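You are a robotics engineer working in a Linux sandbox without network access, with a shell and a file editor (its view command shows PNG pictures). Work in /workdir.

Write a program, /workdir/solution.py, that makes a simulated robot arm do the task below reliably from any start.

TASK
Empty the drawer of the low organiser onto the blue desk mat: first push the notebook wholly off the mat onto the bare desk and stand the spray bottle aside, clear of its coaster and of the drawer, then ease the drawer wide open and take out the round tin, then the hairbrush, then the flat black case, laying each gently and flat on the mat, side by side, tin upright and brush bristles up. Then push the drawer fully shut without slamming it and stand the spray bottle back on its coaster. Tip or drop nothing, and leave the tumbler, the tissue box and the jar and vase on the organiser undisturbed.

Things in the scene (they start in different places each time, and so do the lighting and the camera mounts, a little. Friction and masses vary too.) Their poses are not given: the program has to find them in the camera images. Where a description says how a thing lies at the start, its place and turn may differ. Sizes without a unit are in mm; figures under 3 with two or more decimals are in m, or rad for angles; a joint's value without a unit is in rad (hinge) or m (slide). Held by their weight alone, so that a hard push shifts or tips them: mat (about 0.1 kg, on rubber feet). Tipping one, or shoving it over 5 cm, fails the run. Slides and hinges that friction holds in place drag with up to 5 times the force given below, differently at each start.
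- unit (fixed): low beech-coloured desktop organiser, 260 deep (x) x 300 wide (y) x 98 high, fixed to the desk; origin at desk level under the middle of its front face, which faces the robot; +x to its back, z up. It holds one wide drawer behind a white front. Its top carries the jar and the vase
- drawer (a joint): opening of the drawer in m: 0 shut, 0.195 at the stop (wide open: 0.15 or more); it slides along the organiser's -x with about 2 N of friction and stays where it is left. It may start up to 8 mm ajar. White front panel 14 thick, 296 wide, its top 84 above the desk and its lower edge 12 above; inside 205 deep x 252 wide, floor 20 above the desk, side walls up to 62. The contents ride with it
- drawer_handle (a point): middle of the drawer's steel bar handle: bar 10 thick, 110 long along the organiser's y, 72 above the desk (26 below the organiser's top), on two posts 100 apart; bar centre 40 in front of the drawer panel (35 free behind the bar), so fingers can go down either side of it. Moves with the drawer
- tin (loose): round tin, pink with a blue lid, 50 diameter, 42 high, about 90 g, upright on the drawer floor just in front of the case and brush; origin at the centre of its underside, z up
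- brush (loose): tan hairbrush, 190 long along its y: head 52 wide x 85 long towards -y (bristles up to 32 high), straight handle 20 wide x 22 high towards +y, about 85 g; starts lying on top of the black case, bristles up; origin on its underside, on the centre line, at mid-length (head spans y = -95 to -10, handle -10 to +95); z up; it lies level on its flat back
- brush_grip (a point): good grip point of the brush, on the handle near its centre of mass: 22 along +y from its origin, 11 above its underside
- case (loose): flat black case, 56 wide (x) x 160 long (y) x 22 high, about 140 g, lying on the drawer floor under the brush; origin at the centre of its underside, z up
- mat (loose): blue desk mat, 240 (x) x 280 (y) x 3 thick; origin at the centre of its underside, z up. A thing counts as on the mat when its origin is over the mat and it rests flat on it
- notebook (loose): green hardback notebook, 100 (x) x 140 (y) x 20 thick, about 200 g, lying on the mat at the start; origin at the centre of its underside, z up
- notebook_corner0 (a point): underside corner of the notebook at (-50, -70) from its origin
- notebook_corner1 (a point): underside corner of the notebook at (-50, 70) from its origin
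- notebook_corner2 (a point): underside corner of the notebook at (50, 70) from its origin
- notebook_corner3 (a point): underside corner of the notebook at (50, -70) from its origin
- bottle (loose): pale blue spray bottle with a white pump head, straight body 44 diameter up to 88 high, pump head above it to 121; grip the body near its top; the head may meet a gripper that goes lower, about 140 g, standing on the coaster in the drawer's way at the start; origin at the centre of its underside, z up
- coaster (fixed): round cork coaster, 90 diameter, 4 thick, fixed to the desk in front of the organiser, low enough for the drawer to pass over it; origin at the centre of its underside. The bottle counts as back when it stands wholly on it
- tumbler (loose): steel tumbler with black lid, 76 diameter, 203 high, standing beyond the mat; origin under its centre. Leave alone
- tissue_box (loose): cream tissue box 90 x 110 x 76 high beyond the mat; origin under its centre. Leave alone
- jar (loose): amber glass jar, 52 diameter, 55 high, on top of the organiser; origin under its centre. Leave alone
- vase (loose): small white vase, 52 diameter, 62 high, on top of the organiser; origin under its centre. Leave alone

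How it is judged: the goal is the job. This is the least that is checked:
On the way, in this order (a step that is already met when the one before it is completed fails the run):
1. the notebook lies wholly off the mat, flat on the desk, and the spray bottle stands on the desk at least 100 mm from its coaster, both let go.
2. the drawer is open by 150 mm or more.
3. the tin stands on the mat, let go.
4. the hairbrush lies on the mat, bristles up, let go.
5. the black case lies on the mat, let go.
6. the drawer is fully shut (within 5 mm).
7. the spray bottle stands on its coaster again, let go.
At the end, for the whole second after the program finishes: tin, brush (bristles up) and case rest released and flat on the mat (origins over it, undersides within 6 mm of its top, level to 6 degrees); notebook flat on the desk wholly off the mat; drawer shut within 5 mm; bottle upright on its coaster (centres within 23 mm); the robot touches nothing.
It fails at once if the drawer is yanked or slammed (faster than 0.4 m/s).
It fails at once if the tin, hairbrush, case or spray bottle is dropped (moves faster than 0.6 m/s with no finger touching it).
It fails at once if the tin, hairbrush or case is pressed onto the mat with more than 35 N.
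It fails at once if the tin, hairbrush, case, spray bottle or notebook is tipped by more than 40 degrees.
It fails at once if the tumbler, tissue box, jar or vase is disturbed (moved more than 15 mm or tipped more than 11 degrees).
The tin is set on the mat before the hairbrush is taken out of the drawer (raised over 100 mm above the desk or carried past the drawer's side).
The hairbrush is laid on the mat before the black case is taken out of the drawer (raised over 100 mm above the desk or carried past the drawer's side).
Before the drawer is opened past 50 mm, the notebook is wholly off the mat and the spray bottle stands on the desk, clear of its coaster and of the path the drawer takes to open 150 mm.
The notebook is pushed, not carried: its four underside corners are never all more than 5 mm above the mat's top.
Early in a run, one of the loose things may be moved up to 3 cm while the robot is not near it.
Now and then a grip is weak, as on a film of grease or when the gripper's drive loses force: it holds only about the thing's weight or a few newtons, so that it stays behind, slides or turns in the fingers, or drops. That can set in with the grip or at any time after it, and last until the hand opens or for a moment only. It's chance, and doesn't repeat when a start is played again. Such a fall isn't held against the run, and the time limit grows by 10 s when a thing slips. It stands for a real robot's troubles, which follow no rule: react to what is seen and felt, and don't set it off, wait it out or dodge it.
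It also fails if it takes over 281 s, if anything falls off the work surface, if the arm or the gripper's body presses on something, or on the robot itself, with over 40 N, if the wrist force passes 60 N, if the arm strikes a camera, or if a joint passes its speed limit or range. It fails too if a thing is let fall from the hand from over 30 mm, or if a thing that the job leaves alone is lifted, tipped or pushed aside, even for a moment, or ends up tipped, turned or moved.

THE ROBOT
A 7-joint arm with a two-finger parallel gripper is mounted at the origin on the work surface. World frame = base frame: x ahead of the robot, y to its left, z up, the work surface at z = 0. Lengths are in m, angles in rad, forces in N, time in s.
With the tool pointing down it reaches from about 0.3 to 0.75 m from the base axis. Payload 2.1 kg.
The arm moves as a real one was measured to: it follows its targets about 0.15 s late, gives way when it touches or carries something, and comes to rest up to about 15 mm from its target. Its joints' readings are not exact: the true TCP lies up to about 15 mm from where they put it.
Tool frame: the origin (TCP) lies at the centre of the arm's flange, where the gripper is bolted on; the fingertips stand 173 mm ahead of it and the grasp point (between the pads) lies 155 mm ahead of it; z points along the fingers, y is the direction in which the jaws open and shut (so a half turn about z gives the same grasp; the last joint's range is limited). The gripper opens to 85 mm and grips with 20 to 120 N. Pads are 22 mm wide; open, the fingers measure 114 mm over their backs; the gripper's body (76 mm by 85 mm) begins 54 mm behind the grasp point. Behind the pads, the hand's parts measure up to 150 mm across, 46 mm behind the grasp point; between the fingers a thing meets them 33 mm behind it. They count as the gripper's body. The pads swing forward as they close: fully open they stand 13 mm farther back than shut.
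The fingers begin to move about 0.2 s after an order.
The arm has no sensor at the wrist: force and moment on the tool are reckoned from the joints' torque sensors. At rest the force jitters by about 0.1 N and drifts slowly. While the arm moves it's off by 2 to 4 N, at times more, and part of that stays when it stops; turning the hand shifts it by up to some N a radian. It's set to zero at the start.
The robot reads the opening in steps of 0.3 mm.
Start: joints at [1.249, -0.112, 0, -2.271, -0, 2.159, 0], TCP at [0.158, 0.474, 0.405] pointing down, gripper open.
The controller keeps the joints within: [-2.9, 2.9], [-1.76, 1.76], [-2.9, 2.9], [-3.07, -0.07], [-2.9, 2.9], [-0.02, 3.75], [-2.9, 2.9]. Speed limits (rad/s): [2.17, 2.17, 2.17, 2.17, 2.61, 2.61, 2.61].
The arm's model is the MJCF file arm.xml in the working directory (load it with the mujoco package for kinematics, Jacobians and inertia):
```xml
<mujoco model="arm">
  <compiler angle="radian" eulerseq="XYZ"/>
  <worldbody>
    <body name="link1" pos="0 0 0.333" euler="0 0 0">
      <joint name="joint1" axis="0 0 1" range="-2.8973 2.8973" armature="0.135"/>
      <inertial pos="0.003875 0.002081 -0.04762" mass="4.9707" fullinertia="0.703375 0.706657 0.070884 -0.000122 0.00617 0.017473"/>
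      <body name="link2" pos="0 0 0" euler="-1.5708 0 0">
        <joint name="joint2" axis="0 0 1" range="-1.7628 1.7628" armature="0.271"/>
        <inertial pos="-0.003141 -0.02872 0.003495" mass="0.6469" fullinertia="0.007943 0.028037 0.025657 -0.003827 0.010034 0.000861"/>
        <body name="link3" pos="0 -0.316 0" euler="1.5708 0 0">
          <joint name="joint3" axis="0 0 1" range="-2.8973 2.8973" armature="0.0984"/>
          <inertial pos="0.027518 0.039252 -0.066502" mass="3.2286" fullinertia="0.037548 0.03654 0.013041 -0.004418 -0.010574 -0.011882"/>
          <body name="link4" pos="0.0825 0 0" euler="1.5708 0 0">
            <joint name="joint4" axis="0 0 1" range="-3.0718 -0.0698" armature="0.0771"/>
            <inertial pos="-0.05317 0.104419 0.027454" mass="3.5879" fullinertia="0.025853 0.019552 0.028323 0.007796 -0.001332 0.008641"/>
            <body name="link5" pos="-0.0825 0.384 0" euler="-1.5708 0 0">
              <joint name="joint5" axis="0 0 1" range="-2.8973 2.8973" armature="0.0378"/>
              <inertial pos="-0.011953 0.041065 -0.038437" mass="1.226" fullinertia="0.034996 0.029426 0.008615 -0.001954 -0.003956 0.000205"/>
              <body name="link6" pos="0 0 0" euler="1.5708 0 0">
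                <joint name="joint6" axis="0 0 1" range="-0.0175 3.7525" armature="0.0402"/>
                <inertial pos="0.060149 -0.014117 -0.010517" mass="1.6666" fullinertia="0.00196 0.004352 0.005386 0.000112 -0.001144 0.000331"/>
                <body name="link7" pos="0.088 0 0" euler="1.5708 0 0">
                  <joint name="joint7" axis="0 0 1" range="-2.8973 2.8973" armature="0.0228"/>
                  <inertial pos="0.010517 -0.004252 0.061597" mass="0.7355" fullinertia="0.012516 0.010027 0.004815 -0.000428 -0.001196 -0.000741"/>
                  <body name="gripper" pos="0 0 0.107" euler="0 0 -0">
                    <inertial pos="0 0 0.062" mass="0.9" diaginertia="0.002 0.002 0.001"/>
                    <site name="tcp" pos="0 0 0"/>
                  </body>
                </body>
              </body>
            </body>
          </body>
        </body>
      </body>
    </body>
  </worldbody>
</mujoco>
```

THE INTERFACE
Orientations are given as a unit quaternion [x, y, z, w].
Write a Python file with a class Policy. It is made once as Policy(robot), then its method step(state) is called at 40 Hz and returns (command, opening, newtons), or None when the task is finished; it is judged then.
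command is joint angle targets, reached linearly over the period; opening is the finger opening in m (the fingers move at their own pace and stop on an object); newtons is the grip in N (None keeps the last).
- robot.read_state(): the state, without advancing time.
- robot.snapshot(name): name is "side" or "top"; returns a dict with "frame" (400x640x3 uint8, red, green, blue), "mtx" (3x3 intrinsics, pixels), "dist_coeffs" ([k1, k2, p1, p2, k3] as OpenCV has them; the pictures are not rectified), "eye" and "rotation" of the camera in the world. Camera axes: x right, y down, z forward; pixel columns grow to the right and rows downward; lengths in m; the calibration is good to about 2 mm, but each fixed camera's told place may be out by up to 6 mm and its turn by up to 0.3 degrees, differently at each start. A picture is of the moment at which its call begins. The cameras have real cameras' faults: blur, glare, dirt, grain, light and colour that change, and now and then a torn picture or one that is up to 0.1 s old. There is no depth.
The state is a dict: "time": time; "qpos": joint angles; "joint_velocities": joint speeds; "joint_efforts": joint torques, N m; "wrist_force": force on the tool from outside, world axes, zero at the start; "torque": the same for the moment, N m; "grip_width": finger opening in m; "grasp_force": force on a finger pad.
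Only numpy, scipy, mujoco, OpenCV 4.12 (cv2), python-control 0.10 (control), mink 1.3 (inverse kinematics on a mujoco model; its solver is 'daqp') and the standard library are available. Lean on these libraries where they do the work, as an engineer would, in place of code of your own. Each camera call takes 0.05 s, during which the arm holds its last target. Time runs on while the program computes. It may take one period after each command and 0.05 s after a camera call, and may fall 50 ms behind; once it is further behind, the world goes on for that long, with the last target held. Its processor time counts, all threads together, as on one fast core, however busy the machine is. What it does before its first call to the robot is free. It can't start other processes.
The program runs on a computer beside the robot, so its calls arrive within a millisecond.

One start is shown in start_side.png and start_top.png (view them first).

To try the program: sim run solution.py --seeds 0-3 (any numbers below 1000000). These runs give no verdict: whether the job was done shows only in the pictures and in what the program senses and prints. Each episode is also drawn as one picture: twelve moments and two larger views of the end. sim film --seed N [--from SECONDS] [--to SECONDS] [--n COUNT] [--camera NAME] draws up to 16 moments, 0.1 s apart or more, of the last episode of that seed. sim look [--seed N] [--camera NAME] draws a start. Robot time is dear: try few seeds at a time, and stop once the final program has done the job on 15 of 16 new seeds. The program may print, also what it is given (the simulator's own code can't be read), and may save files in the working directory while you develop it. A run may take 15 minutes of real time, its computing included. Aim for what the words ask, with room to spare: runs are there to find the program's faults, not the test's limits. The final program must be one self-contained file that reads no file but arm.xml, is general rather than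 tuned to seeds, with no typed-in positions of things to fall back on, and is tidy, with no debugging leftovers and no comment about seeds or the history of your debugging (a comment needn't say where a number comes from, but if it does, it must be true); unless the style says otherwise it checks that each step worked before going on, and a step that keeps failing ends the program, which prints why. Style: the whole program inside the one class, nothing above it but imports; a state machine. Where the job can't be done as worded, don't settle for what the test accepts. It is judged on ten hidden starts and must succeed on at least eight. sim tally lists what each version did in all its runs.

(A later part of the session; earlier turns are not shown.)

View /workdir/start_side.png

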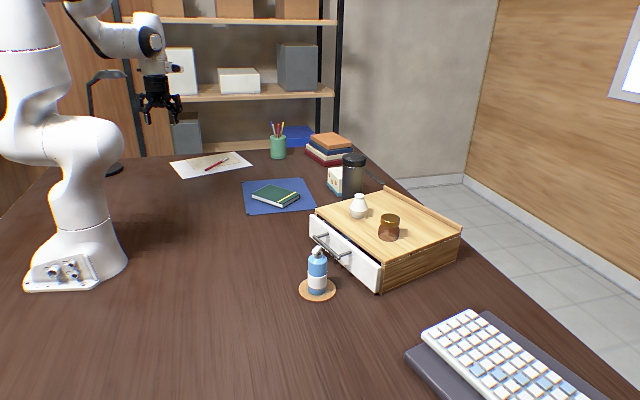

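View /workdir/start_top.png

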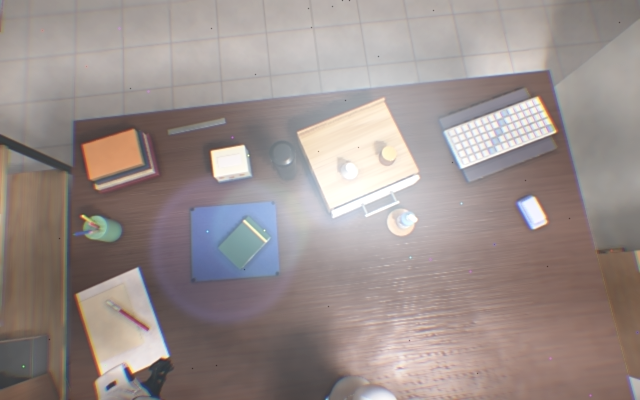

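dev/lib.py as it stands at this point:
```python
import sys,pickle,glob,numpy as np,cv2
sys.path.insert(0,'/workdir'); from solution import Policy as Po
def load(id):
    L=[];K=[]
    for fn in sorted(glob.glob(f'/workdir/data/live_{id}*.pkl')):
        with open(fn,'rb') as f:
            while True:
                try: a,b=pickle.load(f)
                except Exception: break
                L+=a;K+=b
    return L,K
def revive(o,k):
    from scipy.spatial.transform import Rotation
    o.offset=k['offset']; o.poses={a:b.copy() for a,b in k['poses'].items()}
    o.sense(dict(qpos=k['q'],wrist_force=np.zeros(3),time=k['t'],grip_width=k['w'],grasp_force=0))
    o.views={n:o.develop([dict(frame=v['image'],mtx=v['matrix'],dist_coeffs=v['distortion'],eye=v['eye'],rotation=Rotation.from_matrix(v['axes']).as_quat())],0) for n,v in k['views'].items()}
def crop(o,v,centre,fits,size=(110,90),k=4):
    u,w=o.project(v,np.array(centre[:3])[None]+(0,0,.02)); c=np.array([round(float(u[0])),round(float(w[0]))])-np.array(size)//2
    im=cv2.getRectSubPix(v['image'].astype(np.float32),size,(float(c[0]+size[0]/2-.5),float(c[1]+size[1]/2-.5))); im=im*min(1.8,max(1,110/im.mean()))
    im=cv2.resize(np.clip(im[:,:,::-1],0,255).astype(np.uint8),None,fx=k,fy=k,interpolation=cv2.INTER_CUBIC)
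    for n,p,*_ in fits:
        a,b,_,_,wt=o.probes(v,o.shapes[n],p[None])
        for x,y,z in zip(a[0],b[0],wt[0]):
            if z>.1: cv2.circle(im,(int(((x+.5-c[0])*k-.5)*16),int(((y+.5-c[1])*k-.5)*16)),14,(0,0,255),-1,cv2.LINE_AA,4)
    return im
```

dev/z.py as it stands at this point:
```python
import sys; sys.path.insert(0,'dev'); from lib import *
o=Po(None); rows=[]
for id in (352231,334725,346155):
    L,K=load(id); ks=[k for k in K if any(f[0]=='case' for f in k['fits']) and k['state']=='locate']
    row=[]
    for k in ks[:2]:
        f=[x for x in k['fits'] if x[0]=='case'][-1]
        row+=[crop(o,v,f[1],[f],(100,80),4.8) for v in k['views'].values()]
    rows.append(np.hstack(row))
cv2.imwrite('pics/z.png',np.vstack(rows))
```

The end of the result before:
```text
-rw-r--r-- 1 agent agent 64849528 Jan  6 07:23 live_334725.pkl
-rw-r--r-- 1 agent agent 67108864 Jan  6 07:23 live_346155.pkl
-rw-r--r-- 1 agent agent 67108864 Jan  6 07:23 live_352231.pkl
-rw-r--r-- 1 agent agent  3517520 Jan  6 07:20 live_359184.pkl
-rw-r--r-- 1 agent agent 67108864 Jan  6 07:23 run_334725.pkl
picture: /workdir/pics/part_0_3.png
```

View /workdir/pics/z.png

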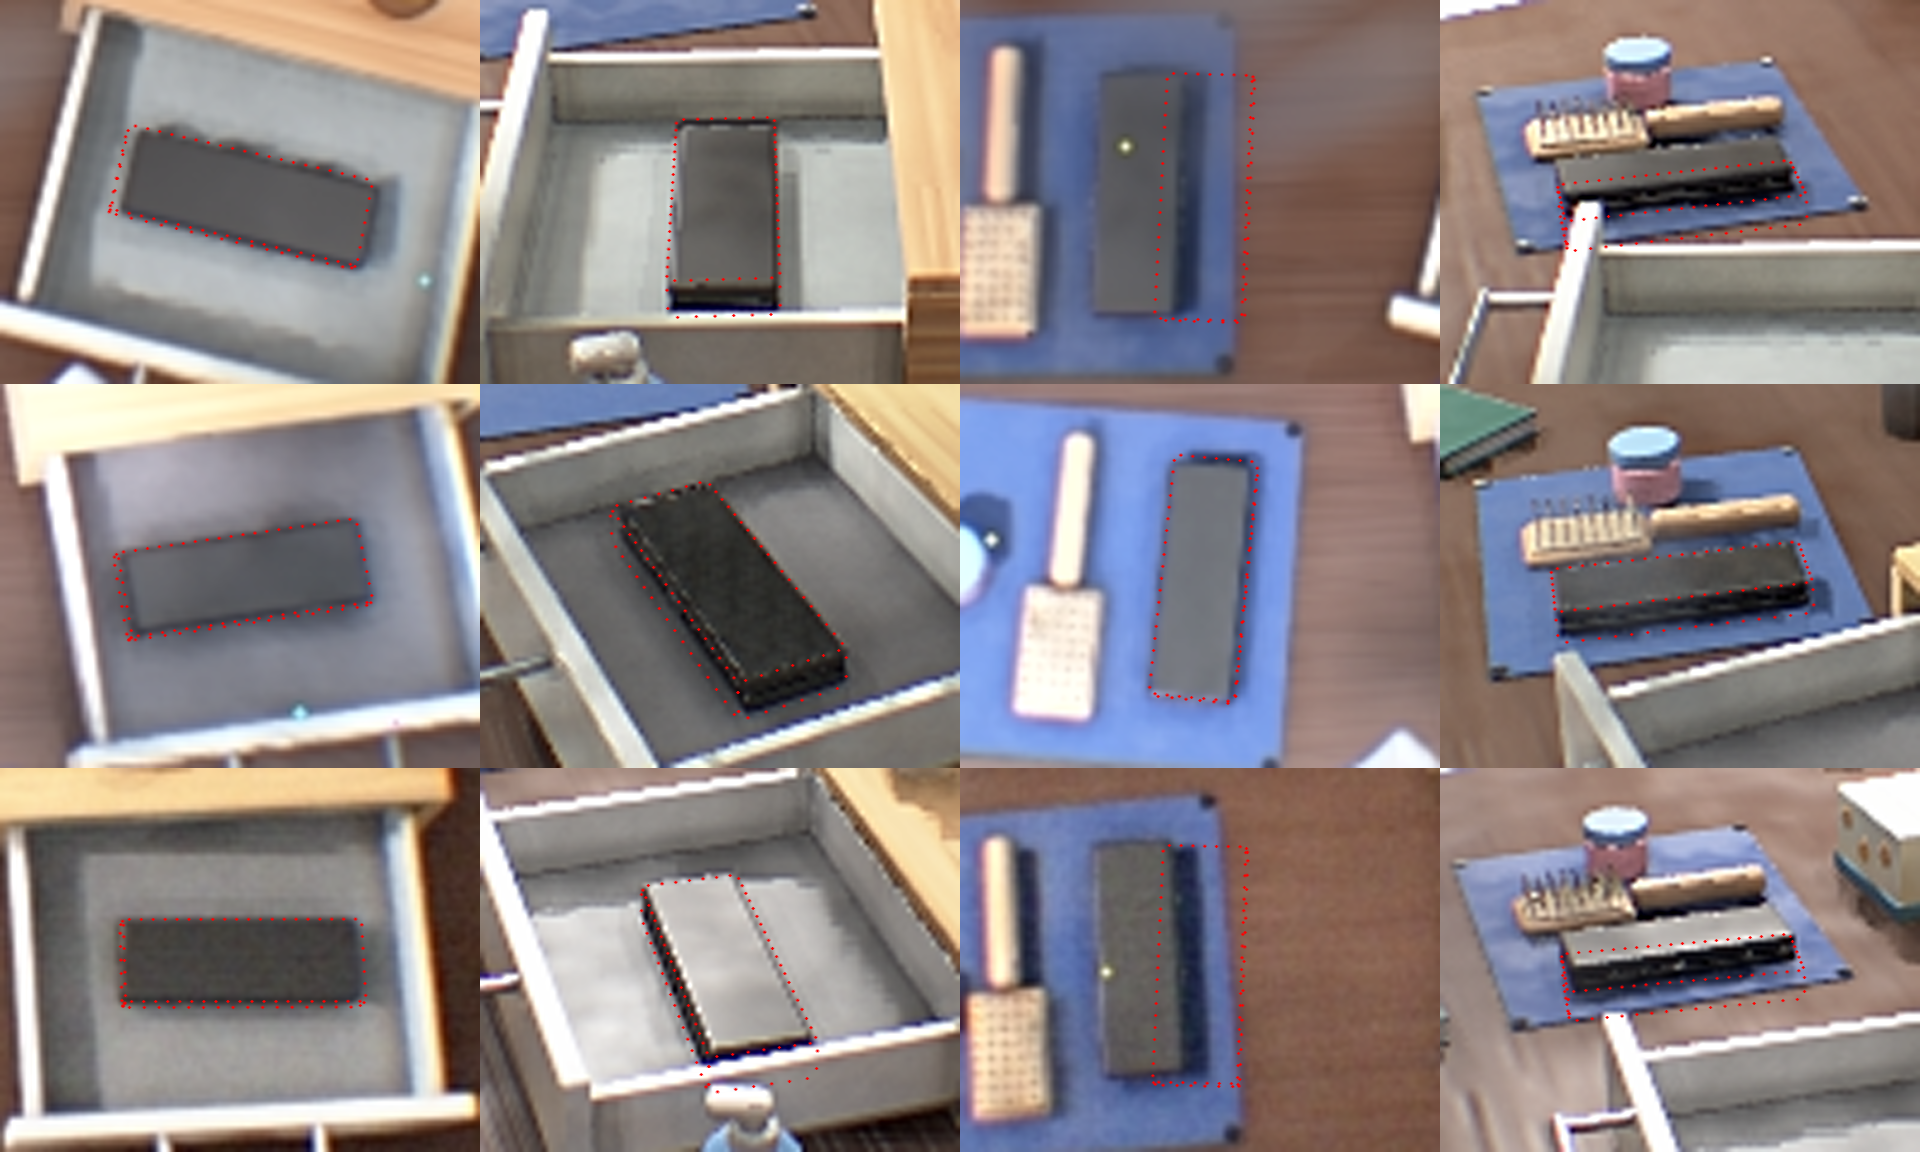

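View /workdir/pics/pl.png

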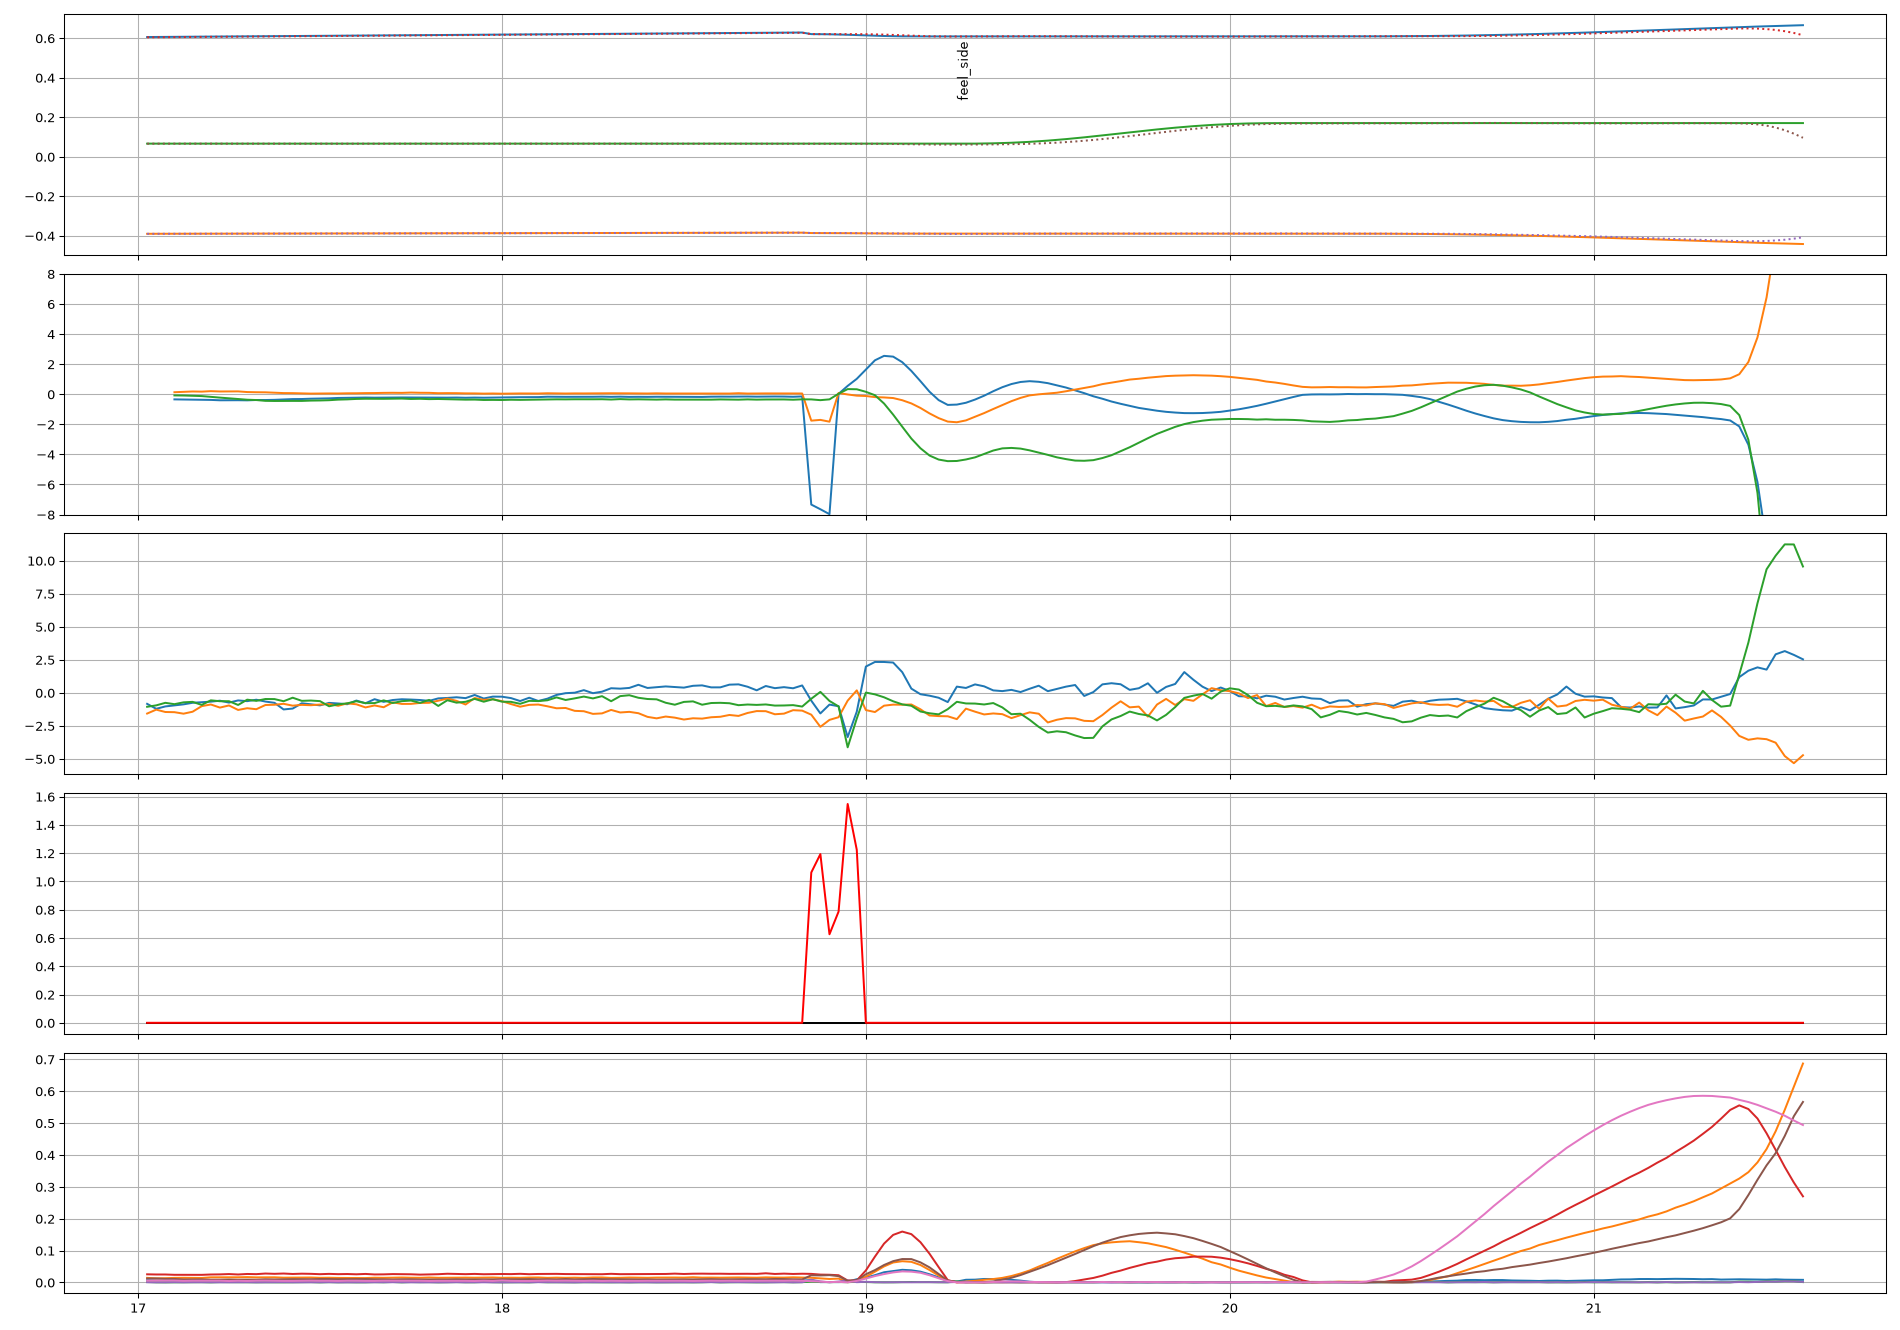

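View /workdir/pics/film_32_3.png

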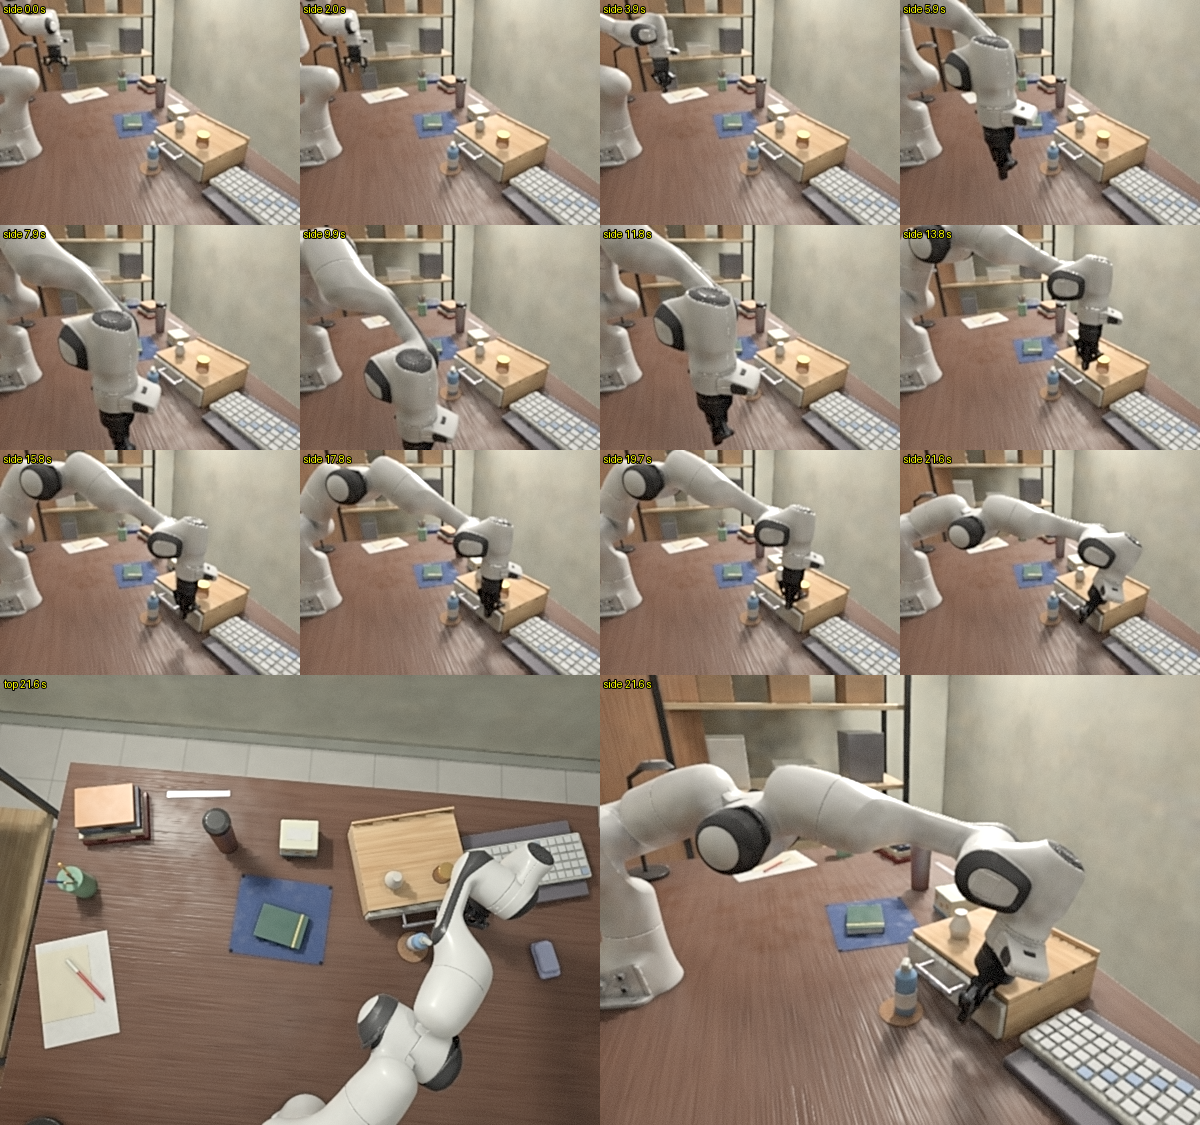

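```bash
cd /workdir; cat > dev/z.py <<'E'
import sys; sys.path.insert(0,'dev'); from lib import *
np.set_printoptions(precision=1,suppress=True,linewidth=200)
o=Po(None); rows=[]
for id in (352231,334725,346155):
    L,K=load(id); print(id)
    for k in K:
        revive(o,k)
        if k['state'] in ('grasp',): continue
        for n,p,sc in k['fits']:
            if n in('unit','tumbler','tissues') or (n=='mat' and k['state']!='survey'): continue
            r=[o.fit(n,p,(.012,.012,0,0 if o.shapes[n][1] else .05,0) if n!='drawer' else (0,0,0,0,.015),.003,.03,views=[v]) for v in o.views.values()]
            print('  ',round(k['t']),n,[((q-p)[[0,1,4]]*1e3,round(float(s),2)) for q,s in r],p[4])
    row=[]
    k=[k for k in K if k['state']=='open_drawer'][0]; f=k['fits'][0]; u=k['poses']['unit']
    rows.append(np.hstack([crop(o,v,o.at(u,-.1,0),[f,('unit',np.append(u[:4],f[1][4]))],(190,120),5) for v in k['views'].values()]))
cv2.imwrite('pics/z.png',np.vstack(rows))
E
OMP_NUM_THREADS=1 OPENBLAS_NUM_THREADS=1 python3 dev/z.py
```

View /workdir/pics/z.png

```text
352231
   1 mat [(array([ 2.5, -0. ,  0. ]), 1.15), (array([3.1, 2.9, 0. ]), 1.28)] 0.0
   1 mat [(array([-0.4, -0. ,  0. ]), 1.15), (array([0.3, 3. , 0. ]), 1.28)] 0.0
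   1 coaster [(array([-0.7, -1. ,  0. ]), 1.11), (array([1.9, 1.5, 0. ]), 0.84)] 0.0
   1 bottle [(array([-1.2,  0.3,  0. ]), 0.85), (array([0.7, 0.8, 0. ]), 1.05)] 0.0
   1 notebook [(array([-0.3, -0.3,  0. ]), 0.96), (array([-0. ,  0.6,  0. ]), 0.99)] 0.0
   28 notebook [(array([-0.3, -0.3,  0. ]), 0.96), (array([0.2, 0.5, 0. ]), 0.99)] 0.0
   31 notebook [(array([ 7.6, -7.7,  0. ]), 0.07), (array([-0.7,  2.3,  0. ]), 0.99)] 0.0
   43 notebook [(array([ 0. , -0.2,  0. ]), 1.08), (array([0.5, 0.5, 0. ]), 0.97)] 0.0
   44 bottle [(array([-1. , -0.3,  0. ]), 0.86), (array([0.5, 0.6, 0. ]), 1.04)] 0.0
   58 bottle [(array([-1.2, -0.8,  0. ]), 1.0), (array([0.7, 1.2, 0. ]), 0.95)] 0.0
   71 drawer [(array([0. , 0. , 0.4]), 1.12), (array([ 0. ,  0. , -0.6]), 0.68)] 0.18996623742603122
   71 tin [(array([-0.1,  0.4,  0. ]), 0.88), (array([-0.1, -0.9,  0. ]), 1.09)] 0.0
   92 tin [(array([ 0.1, -0.3,  0. ]), 0.65), (array([0.5, 1.5, 0. ]), 1.01)] 0.0
   93 brush [(array([-1.4, -0.3,  0. ]), 1.04), (array([1.4, 0.8, 0. ]), 0.9)] 0.0
   111 brush [(array([ 0.4, -1.3,  0. ]), 1.15), (array([-0.1,  6.7,  0. ]), 0.8)] 0.0
   112 case [(array([-2.7, -6.1,  0. ]), 1.01), (array([1.8, 1.3, 0. ]), 0.95)] 0.0
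   130 case [(array([ 3.2, -8.7,  0. ]), 0.28), (array([-3.8, -7.5,  0. ]), 0.88)] 0.0
   137 case [(array([ 3.8, -0.1,  0. ]), 0.28), (array([-1.2,  1.1,  0. ]), 0.9)] 0.0
334725
   1 mat [(array([-3.3,  7.8,  0. ]), 1.25), (array([-2.4,  8.1,  0. ]), 1.39)] 0.0
   1 mat [(array([-0.4,  0.1,  0. ]), 1.25), (array([0.6, 0.1, 0. ]), 1.39)] 0.0
   1 coaster [(array([-1.4, -2.7,  0. ]), 1.02), (array([1.2, 2.1, 0. ]), 1.08)] 0.0
   1 bottle [(array([ 0.1, -3.4,  0. ]), 0.82), (array([0.6, 2. , 0. ]), 1.14)] 0.0
   1 notebook [(array([-1.1,  0. ,  0. ]), 1.08), (array([ 1.9, -0. ,  0. ]), 1.0)] 0.0
   29 notebook [(array([-1. , -0.1,  0. ]), 1.1), (array([1.3, 0.2, 0. ]), 1.03)] 0.0
   31 notebook [(array([-1.2,  2.5,  0. ]), 0.34), (array([ 0.5, -0.7,  0. ]), 1.02)] 0.0
   44 notebook [(array([-0.8, -0.2,  0. ]), 0.99), (array([ 1.5, -1.2,  0. ]), 0.95)] 0.0
   45 bottle [(array([-0.1, -3.8,  0. ]), 0.82), (array([0.8, 2.1, 0. ]), 1.11)] 0.0
   60 bottle [(array([-0.5, -2.8,  0. ]), 0.93), (array([0.9, 2.6, 0. ]), 1.13)] 0.0
   73 drawer [(array([0. , 0. , 1.2]), 0.97), (array([ 0. ,  0. , -0.4]), 0.89)] 0.18309115306268547
   73 tin [(array([-0.9, -0.5,  0. ]), 0.86), (array([0.6, 0.4, 0. ]), 0.91)] 0.0
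   94 tin [(array([-2.1,  0.9,  0. ]), 0.22), (array([ 0.9, -1.4,  0. ]), 1.05)] 0.0
   94 brush [(array([-0.4, -2.6,  0. ]), 0.95), (array([0.2, 2.4, 0. ]), 0.73)] 0.0
   113 brush [(array([-0.2, -1.3,  0. ]), 1.17), (array([3.6, 4.4, 0. ]), 0.82)] 0.0
   113 case [(array([-0.6,  8. ,  0. ]), 0.54), (array([ -2.1, -12. ,   0. ]), 0.68)] 0.0
   133 case [(array([ 3. , -0.8,  0. ]), 0.72), (array([-0.6,  2.3,  0. ]), 0.58)] 0.0
   146 drawer [(array([ 0. ,  0. , -0.3]), 0.97), (array([0., 0., 0.]), 0.95)] -0.0005231979555653388
   147 bottle [(array([-0.8, -3.1,  0. ]), 0.92), (array([0.9, 2.2, 0. ]), 1.13)] 0.0
346155
   1 mat [(array([ 2.1, -1.2,  0. ]), 1.27), (array([ 0.5, -3. ,  0. ]), 1.23)] 0.0
   1 mat [(array([0.5, 0.7, 0. ]), 1.27), (array([-0.9, -0.8,  0. ]), 1.23)] 0.0
   1 coaster [(array([ 0.7, -1.2,  0. ]), 1.1), (array([0.4, 2.2, 0. ]), 0.7)] 0.0
   1 bottle [(array([ 2.7, -1.6,  0. ]), 0.85), (array([-0.6,  0.8,  0. ]), 0.91)] 0.0
   1 notebook [(array([ 0.9, -0.7,  0. ]), 1.09), (array([-1. ,  1.6,  0. ]), 0.95)] 0.0
   29 notebook [(array([ 0.8, -0.8,  0. ]), 1.08), (array([-0.9,  1.4,  0. ]), 0.95)] 0.0
   33 notebook [(array([ 8.5, -9.5,  0. ]), 0.0), (array([-0.1, -0.1,  0. ]), 0.95)] 0.0
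   44 notebook [(array([0.5, 0.1, 0. ]), 1.2), (array([-0.2, -0.5,  0. ]), 0.78)] 0.0
   45 bottle [(array([ 2.5, -1.9,  0. ]), 0.86), (array([-0.4,  1. ,  0. ]), 0.91)] 0.0
   60 bottle [(array([ 1. , -1.6,  0. ]), 1.0), (array([-0.3,  0.7,  0. ]), 0.97)] 0.0
   72 drawer [(array([ 0. ,  0. , -0.2]), 1.11), (array([0., 0., 0.]), 0.65)] 0.1902539674221605
   73 tin [(array([1.5, 0. , 0. ]), 0.88), (array([-0.4, -0.2,  0. ]), 0.97)] 0.0
   94 tin [(array([ 1.9, -0.4,  0. ]), 0.6), (array([-1.,  3.,  0.]), 1.01)] 0.0
   94 brush [(array([1.1, 1.4, 0. ]), 1.03), (array([ 0.3, 12. ,  0. ]), 0.62)] 0.0
   114 brush [(array([ 0.5, -0. ,  0. ]), 1.16), (array([-1.5, 11. ,  0. ]), 0.64)] 0.0
   115 case [(array([0.2, 2.8, 0. ]), 1.0), (array([-4.1, -2. ,  0. ]), 0.52)] 0.0
   134 case [(array([  1.3, -11.2,   0. ]), 0.34), (array([-2.7, -9.7,  0. ]), 0.8)] 0.0
   142 case [(array([ 1.6, -0.5,  0. ]), 0.36), (array([-2.8,  0.9,  0. ]), 0.78)] 0.0
```

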